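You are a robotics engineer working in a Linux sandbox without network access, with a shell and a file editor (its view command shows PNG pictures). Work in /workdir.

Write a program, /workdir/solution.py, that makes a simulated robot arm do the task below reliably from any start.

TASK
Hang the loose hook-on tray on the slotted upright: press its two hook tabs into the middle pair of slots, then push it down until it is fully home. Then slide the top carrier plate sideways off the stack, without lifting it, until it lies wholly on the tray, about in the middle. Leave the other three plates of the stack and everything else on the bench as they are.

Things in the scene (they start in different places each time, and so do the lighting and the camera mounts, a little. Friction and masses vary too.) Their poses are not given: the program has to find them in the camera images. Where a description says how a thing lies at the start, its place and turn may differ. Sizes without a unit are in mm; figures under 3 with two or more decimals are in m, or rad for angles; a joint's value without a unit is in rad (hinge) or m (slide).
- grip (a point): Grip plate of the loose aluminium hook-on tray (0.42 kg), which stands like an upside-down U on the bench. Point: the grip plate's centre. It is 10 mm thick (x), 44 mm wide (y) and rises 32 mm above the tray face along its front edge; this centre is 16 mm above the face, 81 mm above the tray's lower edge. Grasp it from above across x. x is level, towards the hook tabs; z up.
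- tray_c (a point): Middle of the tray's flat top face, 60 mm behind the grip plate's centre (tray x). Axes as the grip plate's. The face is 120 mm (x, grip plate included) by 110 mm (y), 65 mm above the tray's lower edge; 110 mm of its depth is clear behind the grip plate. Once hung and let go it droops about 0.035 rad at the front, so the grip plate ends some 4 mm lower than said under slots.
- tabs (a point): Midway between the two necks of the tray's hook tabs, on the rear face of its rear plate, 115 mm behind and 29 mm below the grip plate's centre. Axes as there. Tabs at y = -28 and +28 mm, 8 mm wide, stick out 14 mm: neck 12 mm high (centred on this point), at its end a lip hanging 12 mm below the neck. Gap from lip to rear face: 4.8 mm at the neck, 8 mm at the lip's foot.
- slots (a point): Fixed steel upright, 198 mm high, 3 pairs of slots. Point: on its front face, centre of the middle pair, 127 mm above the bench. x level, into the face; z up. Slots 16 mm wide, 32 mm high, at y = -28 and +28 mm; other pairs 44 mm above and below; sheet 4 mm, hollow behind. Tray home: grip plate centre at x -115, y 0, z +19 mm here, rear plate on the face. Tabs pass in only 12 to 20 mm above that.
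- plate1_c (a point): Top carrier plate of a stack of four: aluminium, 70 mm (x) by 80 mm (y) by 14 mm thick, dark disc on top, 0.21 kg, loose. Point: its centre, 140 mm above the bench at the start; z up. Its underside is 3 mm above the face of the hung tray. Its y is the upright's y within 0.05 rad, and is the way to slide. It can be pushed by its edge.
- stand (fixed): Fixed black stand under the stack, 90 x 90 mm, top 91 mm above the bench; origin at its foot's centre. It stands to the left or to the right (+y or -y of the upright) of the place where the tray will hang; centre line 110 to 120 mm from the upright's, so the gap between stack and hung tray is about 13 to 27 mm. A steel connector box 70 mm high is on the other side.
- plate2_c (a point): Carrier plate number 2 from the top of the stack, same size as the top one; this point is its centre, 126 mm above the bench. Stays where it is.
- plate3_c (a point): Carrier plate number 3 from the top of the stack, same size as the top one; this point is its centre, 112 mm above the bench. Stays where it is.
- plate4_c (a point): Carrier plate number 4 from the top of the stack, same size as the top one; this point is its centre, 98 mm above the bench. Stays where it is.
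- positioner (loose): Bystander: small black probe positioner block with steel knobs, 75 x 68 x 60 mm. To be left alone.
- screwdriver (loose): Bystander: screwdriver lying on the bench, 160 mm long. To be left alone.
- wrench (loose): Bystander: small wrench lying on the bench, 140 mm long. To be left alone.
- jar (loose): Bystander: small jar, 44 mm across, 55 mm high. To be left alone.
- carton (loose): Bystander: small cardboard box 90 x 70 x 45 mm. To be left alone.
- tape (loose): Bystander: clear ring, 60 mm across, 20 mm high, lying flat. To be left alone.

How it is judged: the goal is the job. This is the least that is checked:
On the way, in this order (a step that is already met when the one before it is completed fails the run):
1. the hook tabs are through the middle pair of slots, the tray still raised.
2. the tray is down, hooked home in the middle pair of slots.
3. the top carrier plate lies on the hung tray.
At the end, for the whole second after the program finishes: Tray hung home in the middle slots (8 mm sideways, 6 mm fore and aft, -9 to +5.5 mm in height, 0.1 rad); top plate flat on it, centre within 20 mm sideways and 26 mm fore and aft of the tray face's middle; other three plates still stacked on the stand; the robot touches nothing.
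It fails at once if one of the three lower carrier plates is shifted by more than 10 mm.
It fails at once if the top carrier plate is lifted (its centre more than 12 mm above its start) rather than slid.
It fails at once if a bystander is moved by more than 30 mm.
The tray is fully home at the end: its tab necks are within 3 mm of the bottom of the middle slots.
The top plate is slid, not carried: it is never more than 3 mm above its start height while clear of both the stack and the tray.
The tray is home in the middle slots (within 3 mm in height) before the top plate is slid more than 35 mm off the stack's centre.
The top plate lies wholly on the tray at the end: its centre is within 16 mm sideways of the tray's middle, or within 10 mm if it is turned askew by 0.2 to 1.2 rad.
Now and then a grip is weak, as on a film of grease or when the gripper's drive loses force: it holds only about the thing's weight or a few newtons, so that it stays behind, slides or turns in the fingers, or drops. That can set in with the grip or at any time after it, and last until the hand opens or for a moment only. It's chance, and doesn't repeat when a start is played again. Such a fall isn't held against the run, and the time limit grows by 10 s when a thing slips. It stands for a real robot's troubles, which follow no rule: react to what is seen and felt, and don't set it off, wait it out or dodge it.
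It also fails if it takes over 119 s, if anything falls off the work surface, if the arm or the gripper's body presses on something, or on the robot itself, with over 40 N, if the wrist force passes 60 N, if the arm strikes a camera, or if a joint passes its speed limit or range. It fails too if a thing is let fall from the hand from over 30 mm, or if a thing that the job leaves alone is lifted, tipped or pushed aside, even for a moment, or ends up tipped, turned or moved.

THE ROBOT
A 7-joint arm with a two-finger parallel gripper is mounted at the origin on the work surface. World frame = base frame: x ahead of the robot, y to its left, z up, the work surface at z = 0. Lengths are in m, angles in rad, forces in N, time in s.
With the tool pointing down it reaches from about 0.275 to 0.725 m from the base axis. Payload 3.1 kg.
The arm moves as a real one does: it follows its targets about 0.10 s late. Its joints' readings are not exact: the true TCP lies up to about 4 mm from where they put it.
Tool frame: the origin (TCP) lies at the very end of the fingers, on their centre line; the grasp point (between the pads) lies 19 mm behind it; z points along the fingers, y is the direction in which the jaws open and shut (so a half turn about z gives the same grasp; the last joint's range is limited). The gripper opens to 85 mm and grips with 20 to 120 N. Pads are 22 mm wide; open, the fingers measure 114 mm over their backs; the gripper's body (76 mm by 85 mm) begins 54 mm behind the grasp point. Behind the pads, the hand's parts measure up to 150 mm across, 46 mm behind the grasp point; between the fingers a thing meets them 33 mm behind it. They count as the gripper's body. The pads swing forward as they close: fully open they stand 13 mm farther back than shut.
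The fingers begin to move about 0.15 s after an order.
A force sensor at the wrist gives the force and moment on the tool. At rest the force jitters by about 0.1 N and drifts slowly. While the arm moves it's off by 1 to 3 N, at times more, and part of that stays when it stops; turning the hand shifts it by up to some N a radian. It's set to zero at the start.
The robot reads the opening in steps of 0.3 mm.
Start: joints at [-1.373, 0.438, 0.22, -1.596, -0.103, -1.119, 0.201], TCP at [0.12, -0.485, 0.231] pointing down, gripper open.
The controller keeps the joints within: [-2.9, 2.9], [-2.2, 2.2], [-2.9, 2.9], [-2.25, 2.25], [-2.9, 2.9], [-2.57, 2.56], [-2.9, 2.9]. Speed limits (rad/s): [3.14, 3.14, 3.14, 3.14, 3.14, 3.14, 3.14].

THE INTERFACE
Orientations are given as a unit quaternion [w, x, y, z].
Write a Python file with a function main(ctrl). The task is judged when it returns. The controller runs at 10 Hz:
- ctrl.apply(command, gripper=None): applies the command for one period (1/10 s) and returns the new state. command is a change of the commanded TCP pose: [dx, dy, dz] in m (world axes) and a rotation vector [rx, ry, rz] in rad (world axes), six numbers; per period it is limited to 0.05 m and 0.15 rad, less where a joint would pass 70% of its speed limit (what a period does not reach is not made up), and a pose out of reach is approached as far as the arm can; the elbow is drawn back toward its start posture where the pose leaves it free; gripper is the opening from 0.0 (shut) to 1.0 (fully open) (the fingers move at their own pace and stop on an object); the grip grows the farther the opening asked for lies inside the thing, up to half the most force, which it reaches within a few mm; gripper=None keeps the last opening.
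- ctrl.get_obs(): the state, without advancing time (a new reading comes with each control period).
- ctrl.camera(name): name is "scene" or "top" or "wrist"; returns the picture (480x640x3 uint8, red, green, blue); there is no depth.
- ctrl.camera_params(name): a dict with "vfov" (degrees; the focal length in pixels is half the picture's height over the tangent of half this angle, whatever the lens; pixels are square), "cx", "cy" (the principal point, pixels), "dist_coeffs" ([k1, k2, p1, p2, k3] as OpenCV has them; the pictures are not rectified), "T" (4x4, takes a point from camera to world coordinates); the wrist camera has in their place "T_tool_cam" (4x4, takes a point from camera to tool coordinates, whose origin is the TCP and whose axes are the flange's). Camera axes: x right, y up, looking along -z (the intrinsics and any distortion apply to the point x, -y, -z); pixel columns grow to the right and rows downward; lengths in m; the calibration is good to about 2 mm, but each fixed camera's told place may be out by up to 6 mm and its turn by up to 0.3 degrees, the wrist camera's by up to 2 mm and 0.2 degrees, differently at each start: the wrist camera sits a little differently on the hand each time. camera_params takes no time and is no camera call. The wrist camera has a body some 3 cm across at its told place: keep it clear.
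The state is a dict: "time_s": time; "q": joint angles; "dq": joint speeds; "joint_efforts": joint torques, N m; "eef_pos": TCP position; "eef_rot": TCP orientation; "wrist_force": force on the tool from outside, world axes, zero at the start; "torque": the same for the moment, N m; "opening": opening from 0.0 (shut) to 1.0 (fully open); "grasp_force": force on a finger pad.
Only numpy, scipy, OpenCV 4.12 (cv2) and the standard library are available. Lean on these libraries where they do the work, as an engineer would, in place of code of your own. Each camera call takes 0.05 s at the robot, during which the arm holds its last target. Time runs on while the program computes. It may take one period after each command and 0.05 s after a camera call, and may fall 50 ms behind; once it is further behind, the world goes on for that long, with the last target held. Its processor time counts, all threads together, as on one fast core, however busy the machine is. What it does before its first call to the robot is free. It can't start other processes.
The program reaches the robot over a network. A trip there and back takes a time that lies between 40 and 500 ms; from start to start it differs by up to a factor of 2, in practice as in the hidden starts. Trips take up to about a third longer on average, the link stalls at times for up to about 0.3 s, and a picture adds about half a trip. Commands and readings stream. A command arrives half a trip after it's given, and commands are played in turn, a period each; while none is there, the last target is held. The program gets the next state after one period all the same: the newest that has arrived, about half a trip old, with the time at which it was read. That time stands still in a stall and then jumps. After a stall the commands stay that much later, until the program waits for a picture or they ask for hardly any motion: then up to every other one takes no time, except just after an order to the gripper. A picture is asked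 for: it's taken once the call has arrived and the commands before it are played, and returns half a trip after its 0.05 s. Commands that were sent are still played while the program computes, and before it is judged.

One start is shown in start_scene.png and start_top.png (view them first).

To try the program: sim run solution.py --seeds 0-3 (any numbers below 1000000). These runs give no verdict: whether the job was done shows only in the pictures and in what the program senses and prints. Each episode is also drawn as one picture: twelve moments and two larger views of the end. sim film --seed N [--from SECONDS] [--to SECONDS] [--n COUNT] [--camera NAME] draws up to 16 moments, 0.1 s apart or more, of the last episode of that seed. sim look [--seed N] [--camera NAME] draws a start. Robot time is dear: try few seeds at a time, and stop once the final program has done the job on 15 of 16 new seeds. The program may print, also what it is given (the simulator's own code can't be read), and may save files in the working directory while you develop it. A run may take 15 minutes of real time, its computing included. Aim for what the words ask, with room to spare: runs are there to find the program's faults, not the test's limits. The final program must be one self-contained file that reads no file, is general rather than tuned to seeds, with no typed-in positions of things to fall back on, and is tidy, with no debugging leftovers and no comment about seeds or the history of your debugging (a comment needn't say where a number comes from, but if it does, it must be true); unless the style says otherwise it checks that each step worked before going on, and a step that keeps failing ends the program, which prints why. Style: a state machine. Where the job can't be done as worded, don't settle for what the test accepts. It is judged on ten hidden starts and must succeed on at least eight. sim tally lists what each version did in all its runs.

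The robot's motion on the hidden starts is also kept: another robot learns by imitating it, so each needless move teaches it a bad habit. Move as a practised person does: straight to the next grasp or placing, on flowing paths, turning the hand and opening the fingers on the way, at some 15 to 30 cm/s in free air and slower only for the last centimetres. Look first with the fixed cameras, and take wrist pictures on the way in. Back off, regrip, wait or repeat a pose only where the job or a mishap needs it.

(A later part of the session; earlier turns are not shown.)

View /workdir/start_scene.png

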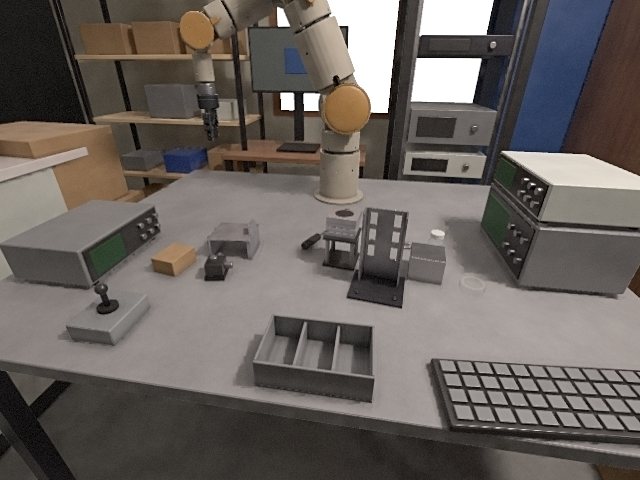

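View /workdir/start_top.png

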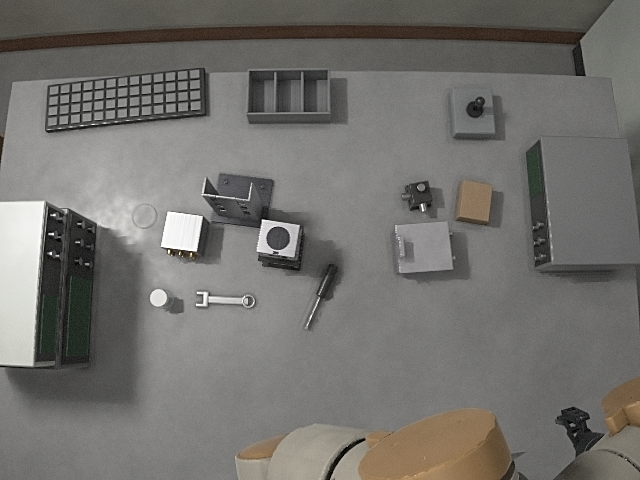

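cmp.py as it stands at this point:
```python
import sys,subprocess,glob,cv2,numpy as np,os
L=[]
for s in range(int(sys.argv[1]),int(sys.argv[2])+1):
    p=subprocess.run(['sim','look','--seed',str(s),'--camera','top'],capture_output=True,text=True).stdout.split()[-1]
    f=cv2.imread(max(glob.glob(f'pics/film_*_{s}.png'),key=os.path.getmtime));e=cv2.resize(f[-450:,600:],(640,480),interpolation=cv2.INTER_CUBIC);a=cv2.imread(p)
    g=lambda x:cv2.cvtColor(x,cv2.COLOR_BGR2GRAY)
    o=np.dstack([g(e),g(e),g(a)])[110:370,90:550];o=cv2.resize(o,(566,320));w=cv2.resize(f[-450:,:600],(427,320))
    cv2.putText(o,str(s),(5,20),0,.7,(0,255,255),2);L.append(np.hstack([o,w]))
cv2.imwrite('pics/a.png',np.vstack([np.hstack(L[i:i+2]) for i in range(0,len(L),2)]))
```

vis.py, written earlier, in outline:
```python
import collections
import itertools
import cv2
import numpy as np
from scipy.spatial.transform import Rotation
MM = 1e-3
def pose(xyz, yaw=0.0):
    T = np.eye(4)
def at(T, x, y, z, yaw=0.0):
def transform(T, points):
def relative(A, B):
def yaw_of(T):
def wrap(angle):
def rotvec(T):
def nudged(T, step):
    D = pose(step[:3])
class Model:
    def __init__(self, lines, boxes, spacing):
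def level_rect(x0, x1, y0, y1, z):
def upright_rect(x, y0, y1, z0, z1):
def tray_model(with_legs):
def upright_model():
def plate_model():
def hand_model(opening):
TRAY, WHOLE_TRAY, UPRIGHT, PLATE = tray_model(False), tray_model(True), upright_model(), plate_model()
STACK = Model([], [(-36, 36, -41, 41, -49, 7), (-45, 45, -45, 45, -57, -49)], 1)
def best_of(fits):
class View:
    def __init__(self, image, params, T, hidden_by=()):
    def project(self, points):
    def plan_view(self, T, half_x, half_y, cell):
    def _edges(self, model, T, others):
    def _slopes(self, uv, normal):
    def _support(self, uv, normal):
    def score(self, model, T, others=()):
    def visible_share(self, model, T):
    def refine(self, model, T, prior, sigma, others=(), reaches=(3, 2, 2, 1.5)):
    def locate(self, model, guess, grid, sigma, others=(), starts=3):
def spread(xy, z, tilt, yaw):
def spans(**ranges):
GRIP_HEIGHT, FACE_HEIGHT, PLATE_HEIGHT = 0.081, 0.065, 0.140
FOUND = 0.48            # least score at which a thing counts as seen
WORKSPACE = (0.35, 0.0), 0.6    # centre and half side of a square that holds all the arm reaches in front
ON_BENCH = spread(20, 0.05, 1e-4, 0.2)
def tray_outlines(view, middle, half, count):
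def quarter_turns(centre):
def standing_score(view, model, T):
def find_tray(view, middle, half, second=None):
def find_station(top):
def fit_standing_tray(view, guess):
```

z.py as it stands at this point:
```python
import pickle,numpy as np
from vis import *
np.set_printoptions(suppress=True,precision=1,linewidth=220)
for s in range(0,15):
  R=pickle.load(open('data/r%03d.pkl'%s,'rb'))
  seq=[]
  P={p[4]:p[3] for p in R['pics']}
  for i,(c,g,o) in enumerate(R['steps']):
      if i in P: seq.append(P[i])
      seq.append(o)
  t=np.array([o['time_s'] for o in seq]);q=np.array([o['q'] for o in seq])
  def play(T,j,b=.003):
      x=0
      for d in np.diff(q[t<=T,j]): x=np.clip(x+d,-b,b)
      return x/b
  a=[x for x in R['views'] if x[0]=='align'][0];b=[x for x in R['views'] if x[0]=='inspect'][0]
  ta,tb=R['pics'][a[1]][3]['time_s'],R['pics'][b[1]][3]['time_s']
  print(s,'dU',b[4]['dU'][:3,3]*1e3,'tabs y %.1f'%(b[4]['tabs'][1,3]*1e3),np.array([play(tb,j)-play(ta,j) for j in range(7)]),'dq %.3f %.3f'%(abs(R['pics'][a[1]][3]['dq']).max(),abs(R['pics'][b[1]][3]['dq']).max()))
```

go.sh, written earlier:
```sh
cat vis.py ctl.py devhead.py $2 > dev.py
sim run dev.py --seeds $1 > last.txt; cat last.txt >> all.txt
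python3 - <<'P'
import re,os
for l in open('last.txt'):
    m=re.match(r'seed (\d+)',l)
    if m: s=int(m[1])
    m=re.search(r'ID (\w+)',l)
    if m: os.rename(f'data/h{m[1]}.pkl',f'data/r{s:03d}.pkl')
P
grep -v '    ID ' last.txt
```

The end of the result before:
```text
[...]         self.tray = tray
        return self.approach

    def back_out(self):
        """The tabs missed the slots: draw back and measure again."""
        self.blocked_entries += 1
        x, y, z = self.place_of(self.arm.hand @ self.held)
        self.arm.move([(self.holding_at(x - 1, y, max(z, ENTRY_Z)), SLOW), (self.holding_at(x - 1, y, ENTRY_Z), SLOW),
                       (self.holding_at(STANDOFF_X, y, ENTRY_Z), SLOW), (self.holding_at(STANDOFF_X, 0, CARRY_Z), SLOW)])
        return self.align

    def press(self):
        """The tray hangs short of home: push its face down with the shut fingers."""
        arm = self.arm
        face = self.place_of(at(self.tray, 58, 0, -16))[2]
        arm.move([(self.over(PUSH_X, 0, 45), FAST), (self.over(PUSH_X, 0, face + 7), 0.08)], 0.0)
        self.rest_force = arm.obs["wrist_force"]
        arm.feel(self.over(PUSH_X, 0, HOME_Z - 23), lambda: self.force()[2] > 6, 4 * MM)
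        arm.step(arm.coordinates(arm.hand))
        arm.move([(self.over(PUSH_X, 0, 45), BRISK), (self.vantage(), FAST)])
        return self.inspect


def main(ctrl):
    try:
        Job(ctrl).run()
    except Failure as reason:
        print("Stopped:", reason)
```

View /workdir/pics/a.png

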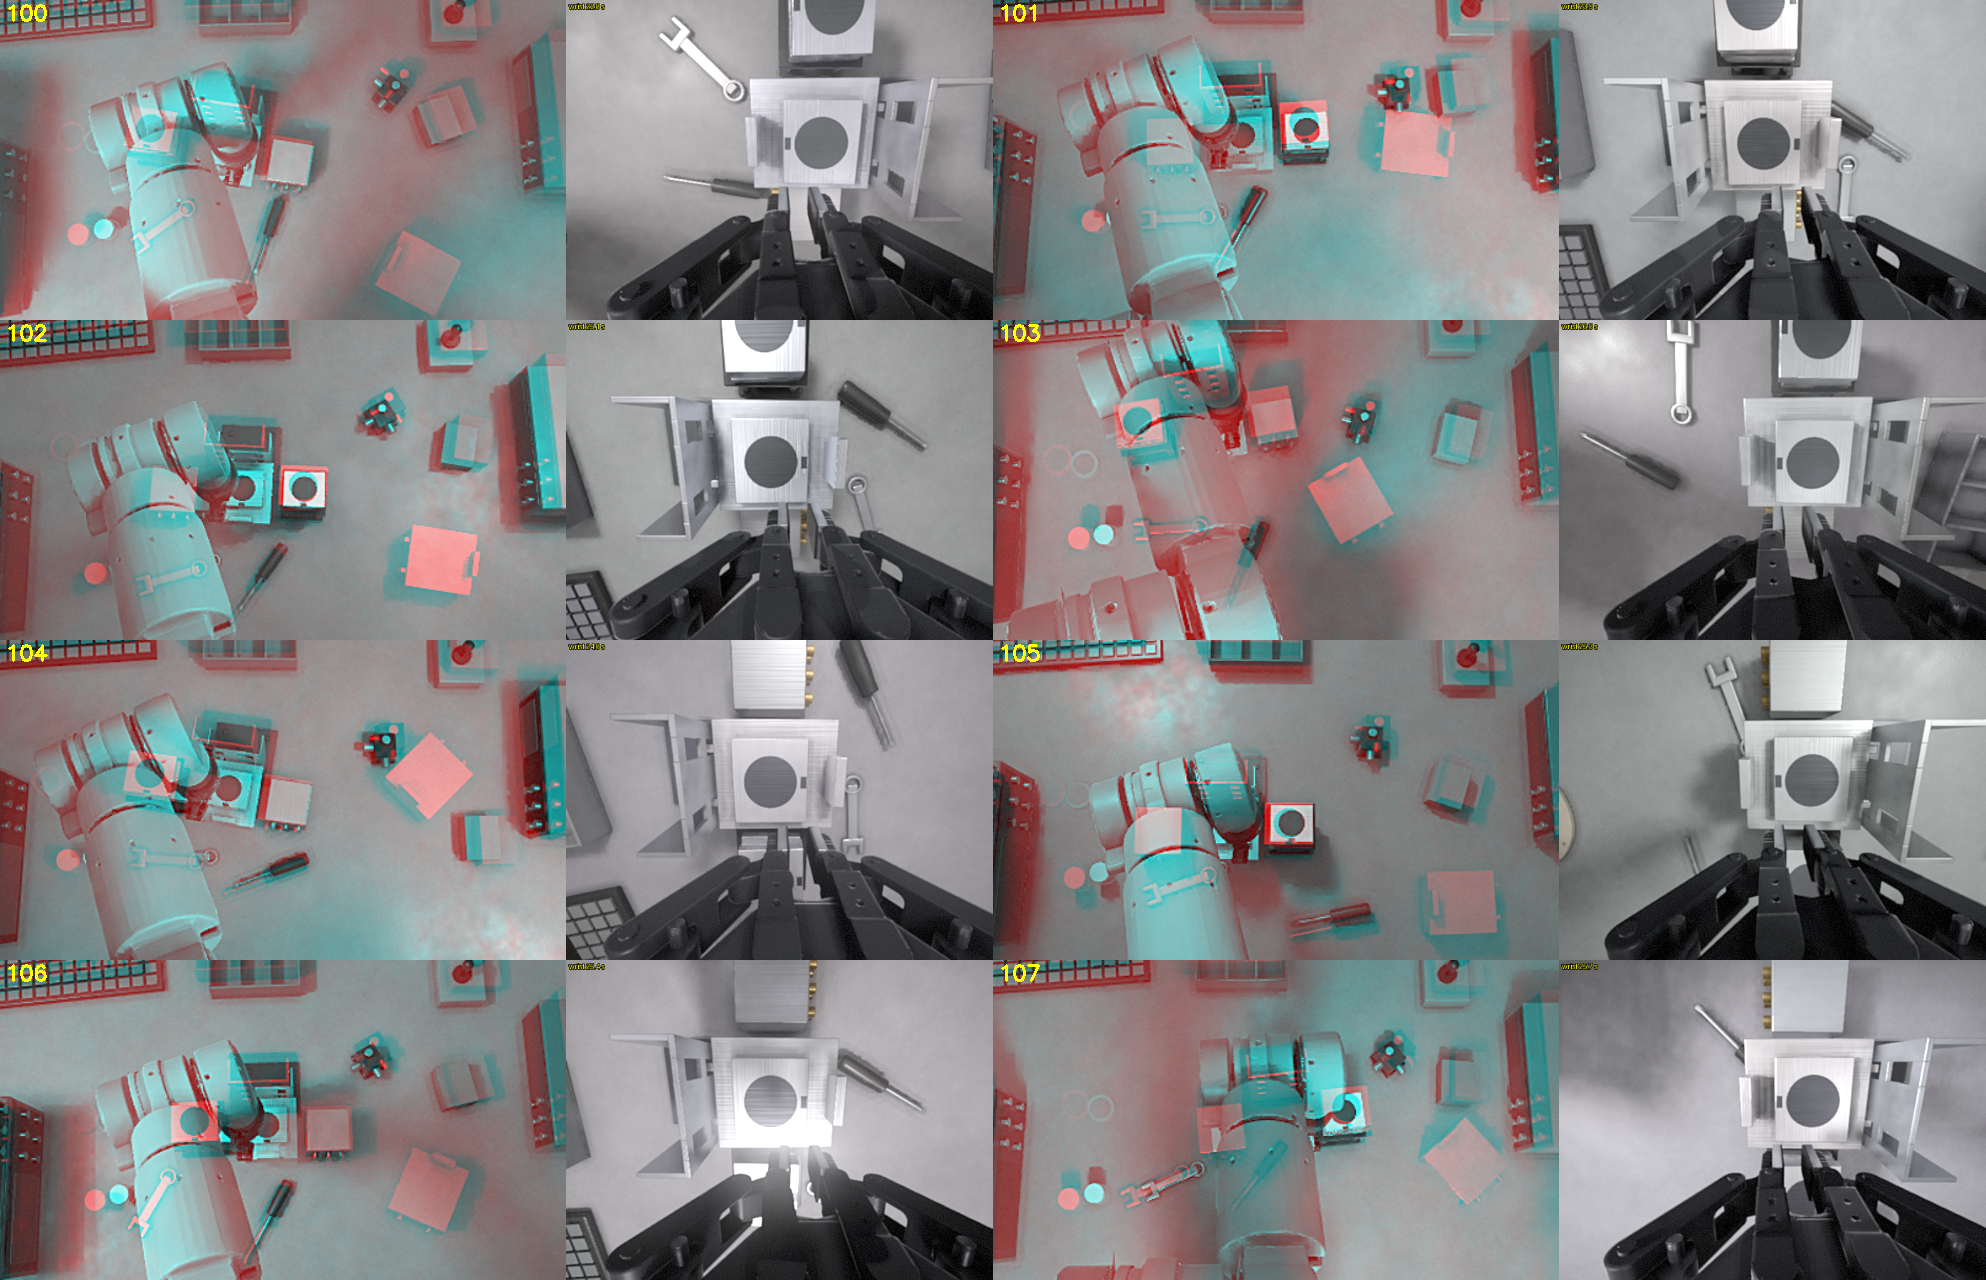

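```bash
cd /workdir; sim run solution.py --seeds 108-115 > fin2.txt; grep -v ' s  \(survey\|approach\|grasp\|carry\|align\|insert\|seat\|release\|inspect\|push\|verify\)$' fin2.txt | grep -v 'printed:\|drawn'; grep -c ' s  approach$' fin2.txt;  grep -c ' s  align$' fin2.txt; p=$(sim film --seed 104 --from 0 --n 2 --camera top | awk '{print $NF}'); echo $p; python3 -c "import cv2;print(cv2.imread('$p').shape)"; cp $p pics/b.png
```

View /workdir/pics/b.png

```text
seed 108: ran (25.41 s, 1.07 s of it while the program computed)
  peaks (forces smoothed over 0.04 s; joint_speed as a share of its limit): {'wrist_N': 20.93, 'joint_speed': 0.44}
     19.2 s  the necks are seen -0.6 mm from home
     23.8 s  the plate is -1.0 mm (x), -2.9 mm (y) from the tray's middle, turned +0.01 rad
     23.8 s  done
seed 109: ran (25.67 s, 1.13 s of it while the program computed)
  peaks (forces smoothed over 0.04 s; joint_speed as a share of its limit): {'wrist_N': 18.24, 'joint_speed': 0.42}
     19.6 s  the necks are seen +0.7 mm from home
     24.1 s  the plate is +0.2 mm (x), +2.8 mm (y) from the tray's middle, turned +0.00 rad
     24.1 s  done
seed 110: ran (22.79 s, 1.11 s of it while the program computed)
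  peaks (forces smoothed over 0.04 s; joint_speed as a share of its limit): {'wrist_N': 16.19, 'joint_speed': 0.45}
     16.8 s  the necks are seen -1.0 mm from home
     21.2 s  the plate is +0.3 mm (x), +3.7 mm (y) from the tray's middle, turned +0.00 rad
     21.2 s  done
seed 111: ran (24.35 s, 1.02 s of it while the program computed)
  peaks (forces smoothed over 0.04 s; joint_speed as a share of its limit): {'wrist_N': 15.34, 'joint_speed': 0.52}
     18.3 s  the necks are seen -0.5 mm from home
     22.7 s  the plate is +2.2 mm (x), +3.7 mm (y) from the tray's middle, turned +0.01 rad
     22.7 s  done
seed 112: ran (24.17 s, 1.2 s of it while the program computed)
  peaks (forces smoothed over 0.04 s; joint_speed as a share of its limit): {'wrist_N': 9.85, 'joint_speed': 0.53}
     17.8 s  the necks are seen -1.8 mm from home
     22.6 s  the plate is +0.6 mm (x), -3.6 mm (y) from the tray's middle, turned +0.01 rad
     22.6 s  done
seed 113: ran (22.2 s, 1.12 s of it while the program computed)
  peaks (forces smoothed over 0.04 s; joint_speed as a share of its limit): {'wrist_N': 17.74, 'joint_speed': 0.3}
     15.8 s  the necks are seen +0.2 mm from home
     20.6 s  the plate is +0.3 mm (x), -1.7 mm (y) from the tray's middle, turned +0.01 rad
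     20.6 s  done
seed 114: ran (25.62 s, 1.02 s of it while the program computed)
  peaks (forces smoothed over 0.04 s; joint_speed as a share of its limit): {'wrist_N': 14.35, 'joint_speed': 0.55}
     19.5 s  the necks are seen -0.2 mm from home
     24.0 s  the plate is +1.4 mm (x), +4.1 mm (y) from the tray's middle, turned +0.00 rad
     24.0 s  done
seed 115: ran (25.37 s, 1.33 s of it while the program computed)
  peaks (forces smoothed over 0.04 s; joint_speed as a share of its limit): {'wrist_N': 25.12, 'joint_speed': 0.47}
      6.0 s  check_grip
     18.8 s  the necks are seen -0.7 mm from home
     23.8 s  the plate is -2.3 mm (x), -1.0 mm (y) from the tray's middle, turned +0.03 rad
     23.8 s  done
8 run
8
8
/workdir/pics/part_0_104.png
(450, 1200, 3)
```

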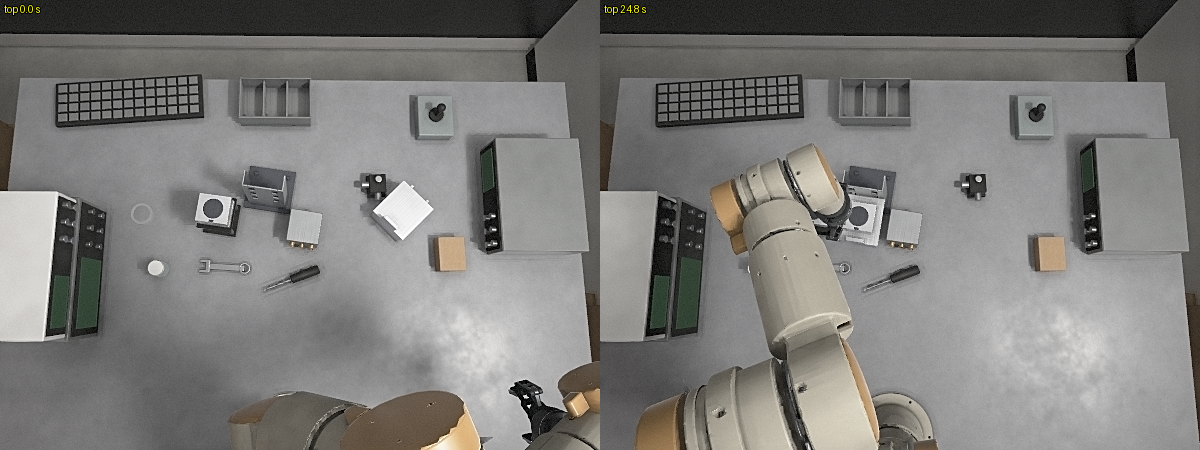

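```bash
cd /workdir; cat > cmp.py <<'E'
import subprocess,cv2,numpy as np
for cam,crop,out in (('top',np.s_[130:350,90:520],'a'),('scene',np.s_[160:330,110:510],'b')):
  L=[]
  for s in range(100,116):
    p=subprocess.run(['sim','film','--seed',str(s),'--from','0','--n','2','--camera',cam],capture_output=True,text=True).stdout.split()[-1]
    f=cv2.imread(p,0);a,e=f[:,:600],f[:,600:]
    o=cv2.resize(np.dstack([e,e,a])[crop],None,fx=1.15,fy=1.15 if cam=='top' else 1.4,interpolation=cv2.INTER_CUBIC);cv2.putText(o,str(s),(5,20),0,.7,(0,255,255),2);L.append(o)
  cv2.imwrite(f'pics/{out}.png',np.vstack([np.hstack(L[i:i+4]) for i in range(0,16,4)]))
E
python3 cmp.py; sim tally | tail -25; grep -A8 check_grip fin1.txt fin2.txt | head -24
```

View /workdir/pics/a.png

View /workdir/pics/b.png

```text
version 1, cap.py: 1 runs, on seeds 0; peak wrist force 0 N, highest fall 0 mm, largest shift of a thing to be left alone 0 mm
version 2, cap.py: 11 runs, on seeds 1-11; peak wrist force 0 N, highest fall 0 mm, largest shift of a thing to be left alone 0 mm
version 3, cap.py: 12 runs, on seeds 0-11; peak wrist force 0 N, highest fall 0 mm, largest shift of a thing to be left alone 0 mm
version 4, ex1.py: 1 runs, on seeds 0; peak wrist force 1 N, highest fall 0 mm, largest shift of a thing to be left alone 0 mm
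version 5, dev.py: 1 runs, on seeds 0; peak wrist force 38 N, highest fall 0 mm, largest shift of a thing to be left alone 0 mm
version 6, dev.py: 6 runs, on seeds 1-6; peak wrist force 22 N, highest fall 1 mm, largest shift of a thing to be left alone 7 mm
version 7, dev.py: 8 runs, on seeds 7-14; peak wrist force 32 N, highest fall 0 mm, largest shift of a thing to be left alone 0 mm
version 8, dev.py: 4 runs, on seeds 0,2-3,5; peak wrist force 67 N, highest fall 41 mm, largest shift of a thing to be left alone 17 mm
version 9, dev.py: 4 runs, on seeds 1,5-7; peak wrist force 50 N, highest fall 66 mm, largest shift of a thing to be left alone 0 mm
version 10, solution.py as it stands: 16 runs, on seeds 100-115; peak wrist force 25 N, highest fall 0 mm, largest shift of a thing to be left alone 2 mm
fin1.txt:      6.4 s  check_grip
fin1.txt-      7.4 s  carry
fin1.txt-     10.6 s  align
fin1.txt-     11.3 s  insert
fin1.txt-     14.1 s  seat
fin1.txt-     16.7 s  release
fin1.txt-     18.1 s  inspect
fin1.txt-     18.8 s  the necks are seen +0.1 mm from home
fin1.txt-     18.8 s  push
--
fin2.txt:      6.0 s  check_grip
fin2.txt-      7.1 s  carry
fin2.txt-     10.6 s  align
fin2.txt-     11.4 s  insert
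fin2.txt-     14.2 s  seat
fin2.txt-     16.9 s  release
fin2.txt-     18.0 s  inspect
fin2.txt-     18.8 s  the necks are seen -0.7 mm from home
fin2.txt-     18.8 s  push
```

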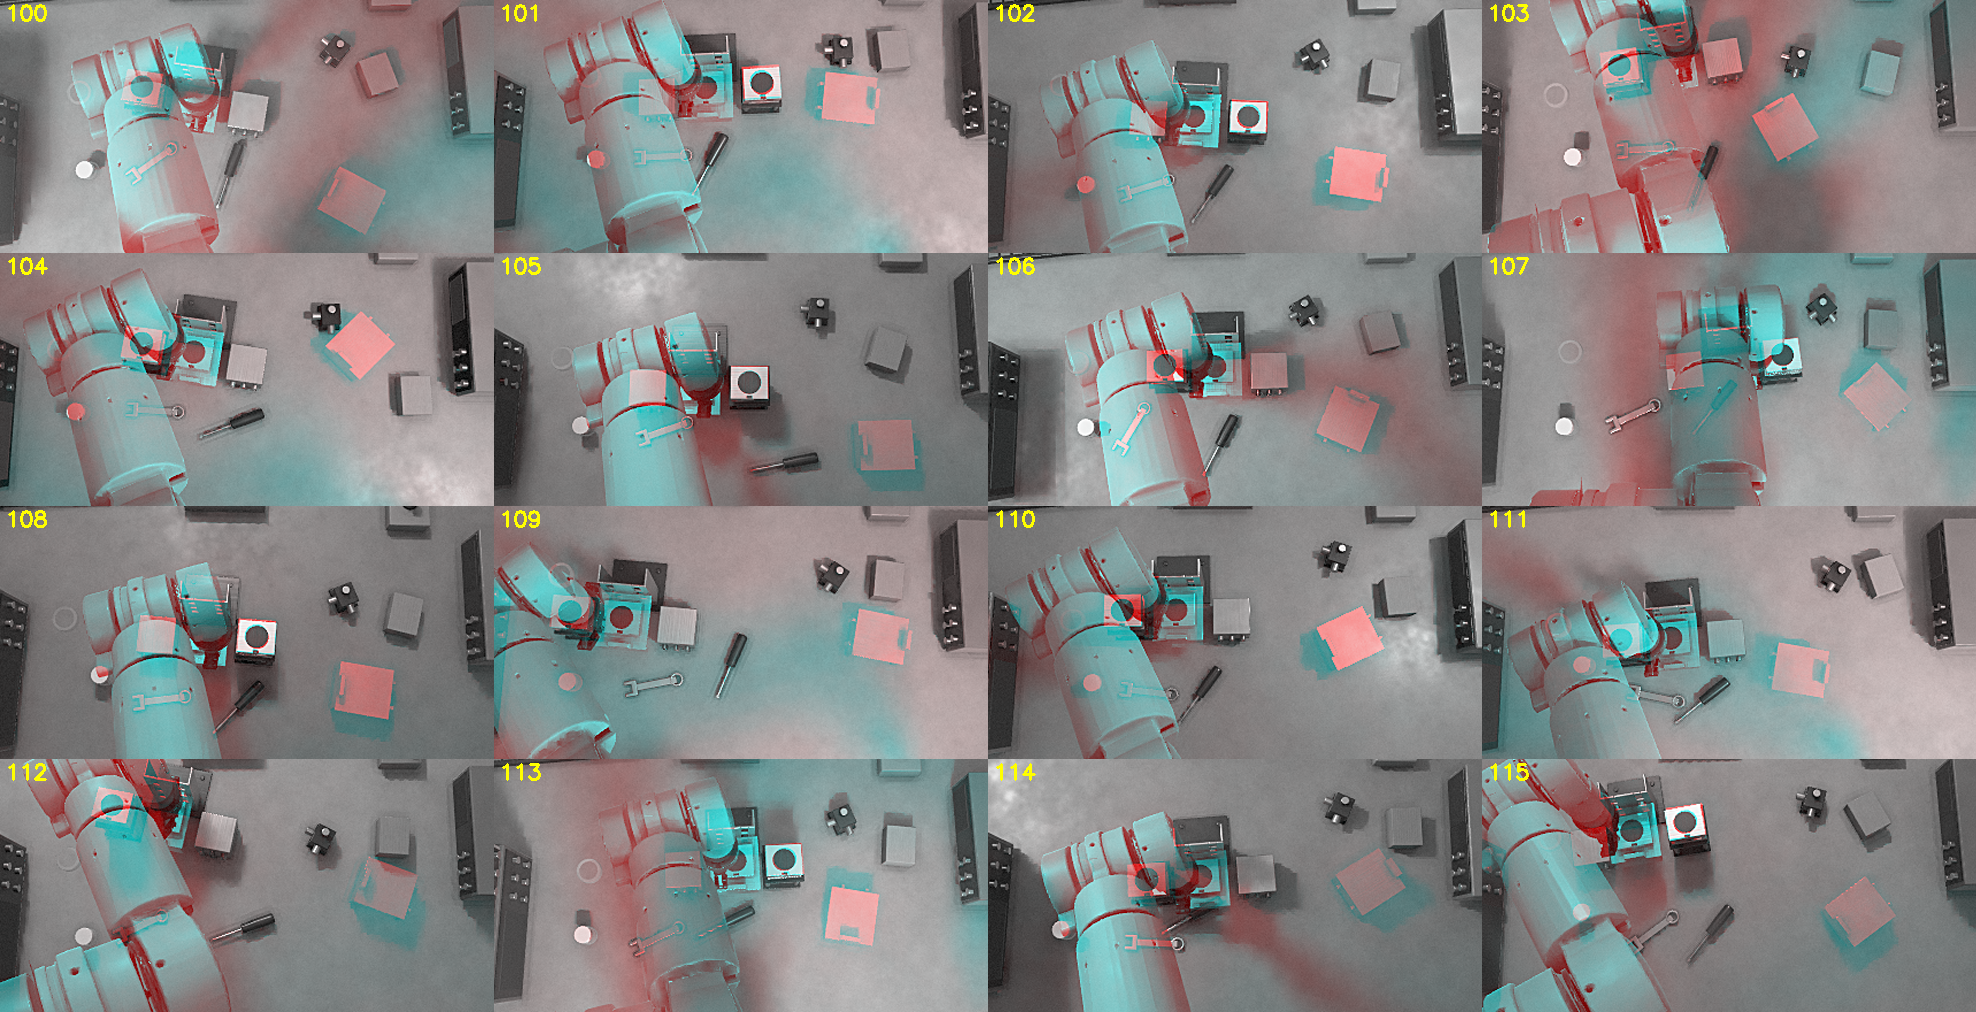

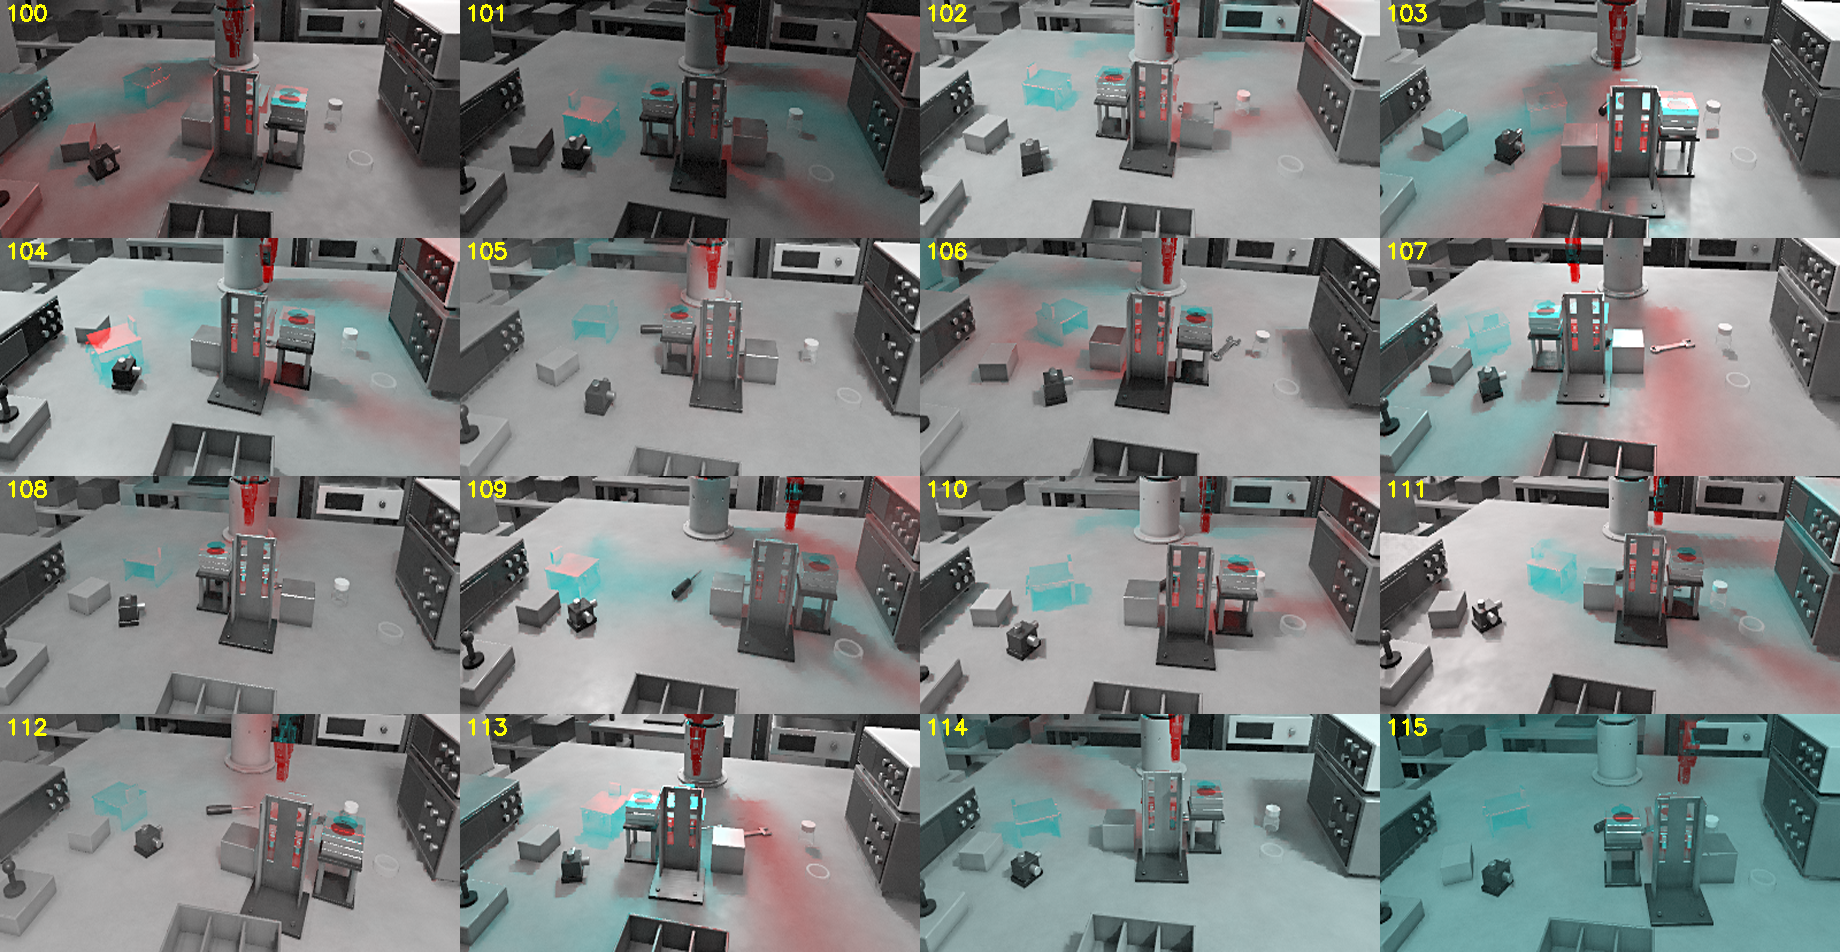

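```bash
cd /workdir; cat > cmp2.py <<'E'
import subprocess,cv2,numpy as np
def shift(a,e,x,y,w,h):
    t=a[y:y+h,x:x+w];s=e[y-3:y+h+3,x-3:x+w+3]
    t,s=[cv2.resize(v,None,fx=8,fy=8,interpolation=cv2.INTER_CUBIC) for v in (t,s)]
    m=cv2.matchTemplate(s,t,cv2.TM_CCOEFF_NORMED);_,v,_,l=cv2.minMaxLoc(m);return (np.array(l)/8-3)*2.3,round(v,2)
for s in range(100,116):
    p=subprocess.run(['sim','film','--seed',str(s),'--from','0','--n','2','--camera','top'],capture_output=True,text=True).stdout.split()[-1]
    f=cv2.imread(p);A,E=f[:,:600],f[:,600:];a,e=[cv2.cvtColor(v,cv2.COLOR_BGR2GRAY).astype(np.float32) for v in (A,E)]
    b=cv2.blur(e,(15,15))[150:230,345:430];y,x=np.unravel_index(b.argmin(),b.shape);y+=150;x+=345
    o=cv2.blur(E[...,2].astype(np.float32)-E[...,0],(21,21))[150:300,380:490];v,u=np.unravel_index(o.argmax(),o.shape);v+=150;u+=380
    ra,re=[k[...,2].astype(np.float32)-k[...,0] for k in (A,E)]
    print(s,'positioner mm',*shift(a,e,x-11,y-11,22,22),'carton mm',*shift(ra,re,u-26,v-26,52,52))
E
python3 cmp2.py; sim film --seed 115 --from 18.5 --to 23.5 --n 12 --camera wrist
```

```text
100 positioner mm [0. 0.] 0.98 carton mm [ 1.15   -0.2875] 1.0
101 positioner mm [0. 0.] 0.99 carton mm [0. 0.] 1.0
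102 positioner mm [0. 0.] 0.99 carton mm [0.     0.2875] 1.0
103 positioner mm [0. 0.] 0.95 carton mm [-0.575  0.   ] 1.0
104 positioner mm [0. 0.] 0.9 carton mm [0. 0.] 1.0
105 positioner mm [0. 0.] 1.0 carton mm [0. 0.] 1.0
106 positioner mm [0. 0.] 1.0 carton mm [ 0.2875 -0.2875] 1.0
107 positioner mm [0. 0.] 0.98 carton mm [ 0.     -0.2875] 1.0
108 positioner mm [0. 0.] 0.99 carton mm [0. 0.] 1.0
109 positioner mm [0. 0.] 0.99 carton mm [0. 0.] 1.0
110 positioner mm [0. 0.] 0.99 carton mm [0. 0.] 1.0
111 positioner mm [0. 0.] 0.99 carton mm [0. 0.] 1.0
112 positioner mm [0. 0.] 0.99 carton mm [0. 0.] 1.0
113 positioner mm [0. 0.] 0.99 carton mm [ 0.     -0.2875] 1.0
114 positioner mm [0. 0.] 1.0 carton mm [0.     0.2875] 1.0
115 positioner mm [0. 0.] 1.0 carton mm [0. 0.] 1.0
picture: /workdir/pics/part_49_115.png
```

View /workdir/pics/part_49_115.png

```bash
cd /workdir; cat > cmp3.py <<'E'
import subprocess,cv2,numpy as np
C={100:(288,110),101:(200,110),102:(193,92),103:(298,115),104:(295,100),105:(215,100),106:(275,98),107:(167,88),108:(213,90),109:(358,108),110:(318,108),111:(303,98),112:(342,128),113:(180,105),114:(285,93),115:(245,120)}
L=[]
for s,(u,v) in C.items():
    p=subprocess.run(['sim','film','--seed',str(s),'--from','0','--n','2','--camera','scene'],capture_output=True,text=True).stdout.split()[-1]
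    f=cv2.imread(p,0);c=(110+u/1.15,160+v/1.4)
    T=[cv2.normalize(cv2.resize(cv2.getRectSubPix(k,(56,36),c),None,fx=8,fy=5,interpolation=cv2.INTER_CUBIC),None,0,255,cv2.NORM_MINMAX) for k in (f[:,:600],f[:,600:])]
    o=np.vstack(T);cv2.putText(o,str(s),(5,20),0,.7,255,2);L.append(o)
cv2.imwrite('pics/a.png',np.vstack([np.hstack(L[i:i+4]) for i in range(0,16,4)]))
E
python3 cmp3.py
```

View /workdir/pics/a.png

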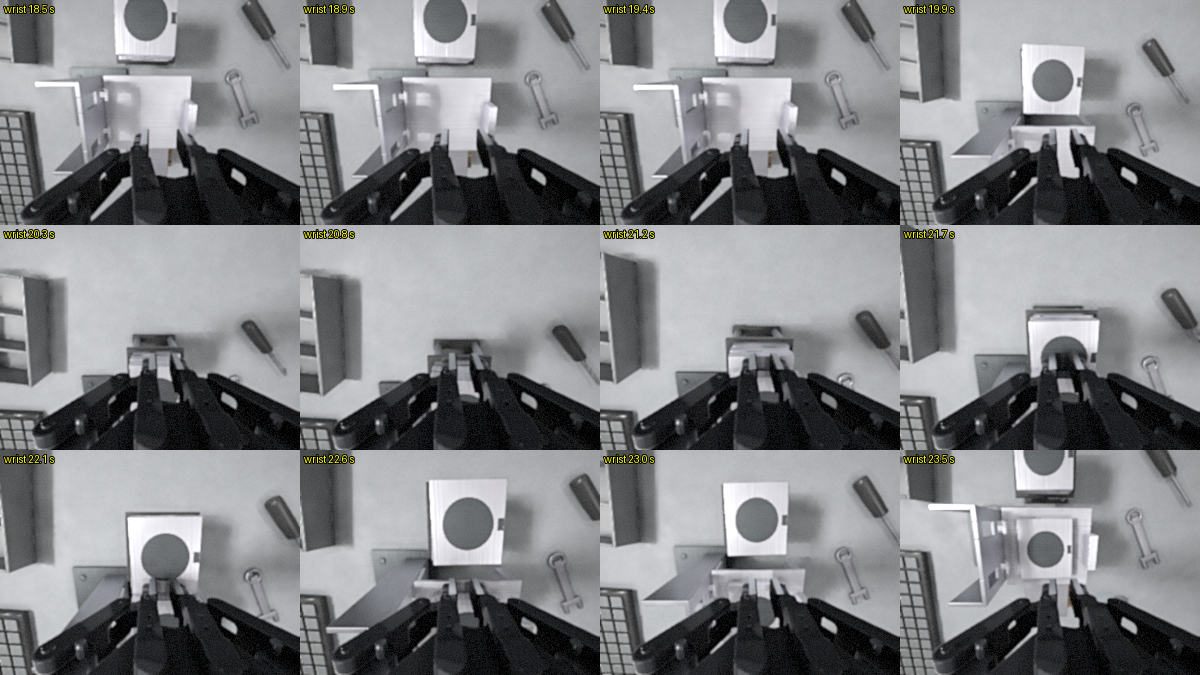

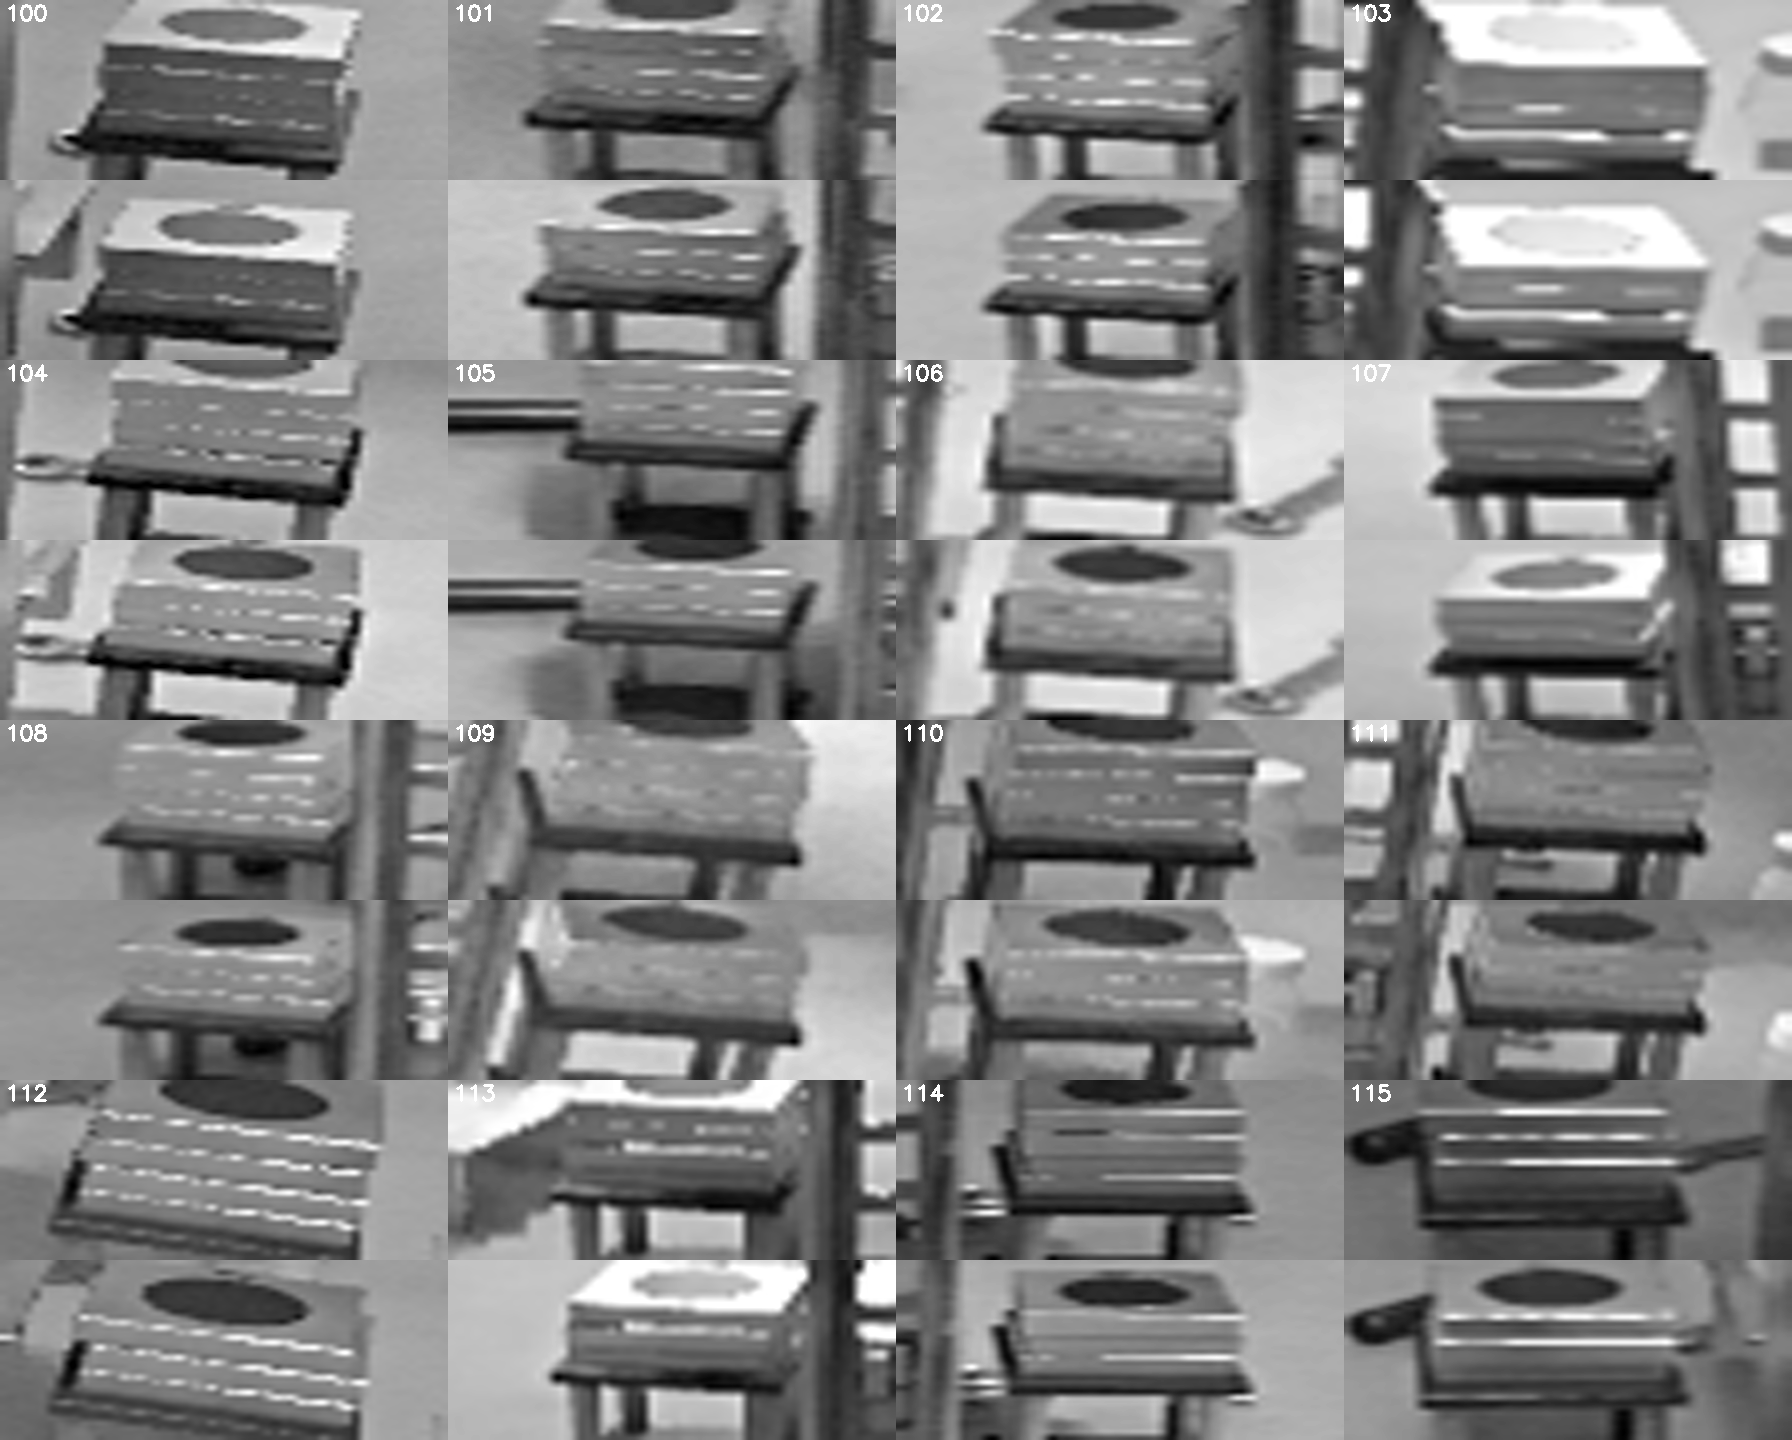

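```bash
cd /workdir; bash go.sh 115 | cut -c1-250 | grep -v route; cat > z.py <<'E'
import pickle,numpy as np
from vis import *
np.set_printoptions(suppress=True,precision=1,linewidth=220)
R=pickle.load(open('data/r115.pkl','rb'))
v=[x for x in R['views'] if x[0]=='inspect'][0];U=v[3][1][1];P=v[3][2][1];n=R['pics'][v[1]][4]
for c,g,o in R['steps'][n:]:
    q=transform(np.linalg.inv(U),o['eef_pos'])*1e3
    if o['eef_pos'][2]<.165: print('%.1f'%o['time_s'],q[:2],'z %.1f'%(o['eef_pos'][2]*1e3),o['wrist_force']@U[:3,:3],'%.0f'%o['grasp_force'])
E
python3 z.py; sim tally | tail -1
```

```text
seed 115: ran (32.92 s, 1.35 s of it while the program computed)
  peaks (forces smoothed over 0.04 s; joint_speed as a share of its limit): {'wrist_N': 25.6, 'joint_speed': 0.46}
  printed:
      0.0 s  survey
         survey tray=[ 389.6 -265.6   81. ][ 0.    -0.    -0.954] U=[657.3 196.3 127. ][-0.    -0.     0.148] P=[ -60.7 -117.3   13. ][ 0.     0.    -0.025] s=[0.624 0.563]
      1.1 s  approach
         approach s=0.764 d=[ 5.9  3.2 -3.1][-0.    0.   -0.01] turn=-1.571
      4.0 s  grasp
      5.8 s  carry
      6.1 s  check_grip
         held s=0.68 slip=[  1.6  -0.4 -10.3][0.008 0.005 0.002] gap=0.009 f=37.04
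      7.2 s  put_down
     11.2 s  approach
         approach s=0.756 d=[1.2 0.6 0.4][0.    0.    0.002] turn=-1.571
     12.5 s  grasp
     14.3 s  carry
     17.7 s  align
         held s=0.741 slip=[ 1.4 -0.7 -1.5][ 0.004 -0.001 -0.003] gap=0.009 f=58.57
         align s=0.652 d=[-1.5  2.6 -1.4][ 0.003 -0.002  0.001]
     18.5 s  insert
         insert f=[0.347 0.71  0.268] at=[-118.784    2.417   34.741]
     21.1 s  seat
         seat f=[-2.211  1.232  9.236] at=[-116.968    4.761   16.507]
     23.8 s  release
     24.9 s  inspect
         inspect s=[0.61  0.879 0.652] dU=[-0.6  2.3 -1.6][ 0.002 -0.001  0.005] tabs=[ -2.    1.  -10.6][-0.009 -0.039 -0.009] P=[ -60.8 -118.2   12.9][-0.002  0.001 -0.032] PUz=[136.108 124.031]
     25.7 s  the necks are seen -0.6 mm from home
     25.7 s  push
     29.9 s  verify
         verify s=[0.86 0.7 ] P=[-2.5 -0.7 -0.1][-0.006  0.01   0.033] tabs=[-1.6  2.6 -8.9][-0.011 -0.051 -0.005]
     30.6 s  the plate is -2.5 mm (x), -0.7 mm (y) from the tray's middle, turned +0.03 rad
     30.6 s  done
seed 115 drawn, picture: /workdir/pics/film_65_115.png
1 run
27.3 [ -63.6 -182.5] z 159.7 [-0.6 -1.1  1.3] 0
27.4 [ -60.8 -185.4] z 152.6 [-0.  -0.5 -0.2] 0
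27.5 [ -58.6 -183.4] z 146.0 [ 0.4 -0.7  0.8] 0
27.6 [ -60.  -179.8] z 140.7 [-0.1 -1.1  0.3] 0
27.7 [ -60.1 -174.2] z 138.6 [-0.9 -0.5  0.3] 0
27.8 [ -60.1 -168.8] z 137.8 [ 0.1 -0.7 -0.5] 0
27.9 [ -60.3 -163.3] z 137.0 [ 0.2 -1.   0.8] 0
28.0 [ -60.6 -155.4] z 135.8 [-0.4 -0.5  1.2] 0
28.1 [ -60.5 -147.4] z 135.0 [ 0.4 -0.6  0.5] 0
28.2 [ -60.2 -139.3] z 134.8 [-0.4  0.6 -0.3] 0
28.3 [ -59.6 -131.3] z 135.3 [-0.9 -0.6 -0.4] 0
28.4 [ -59.2 -124.1] z 135.4 [ 0.  -0.1  0.2] 0
28.5 [ -58.9 -118.2] z 135.2 [-0.2 -0.3  0.4] 0
28.6 [ -58.7 -108. ] z 134.9 [-0.3 -0.2 -0. ] 0
28.7 [ -58.5 -101.7] z 134.9 [ 0.1  0.3 -0.3] 0
28.8 [-58.4 -95.1] z 135.0 [-0.1  0.2 -0.3] 0
28.9 [-58.3 -88. ] z 135.0 [-0.7 -0.2 -0.4] 0
29.0 [-58.3 -81.3] z 135.1 [ 0.  -1.1  0.4] 0
29.1 [-58.1 -73.4] z 135.1 [-0.1  0.3 -0.3] 0
29.2 [-56.7 -65.7] z 135.9 [ 0.3 -0.4 -0.3] 0
29.3 [-56.  -58.8] z 137.1 [-0.3 -0.2 -0.1] 0
29.4 [-55.8 -52.7] z 137.2 [-0.2 -0.2  0.6] 0
29.5 [-56.4 -49.5] z 136.8 [-0.1 -0.2 -0. ] 0
29.6 [-57.9 -50.2] z 137.1 [ 0.8  0.1 -0.1] 0
29.7 [-59.6 -50.5] z 141.2 [-0.5  0.1 -2. ] 0
29.8 [-61.  -49.7] z 151.8 [ 0.   1.2 -0.3] 0
29.9 [-65.5 -45.7] z 164.9 [ 0.4 -1.2 -0.3] 0
version 11, dev.py: 1 runs, on seeds 115; peak wrist force 26 N, highest fall 0 mm, largest shift of a thing to be left alone 0 mm
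```

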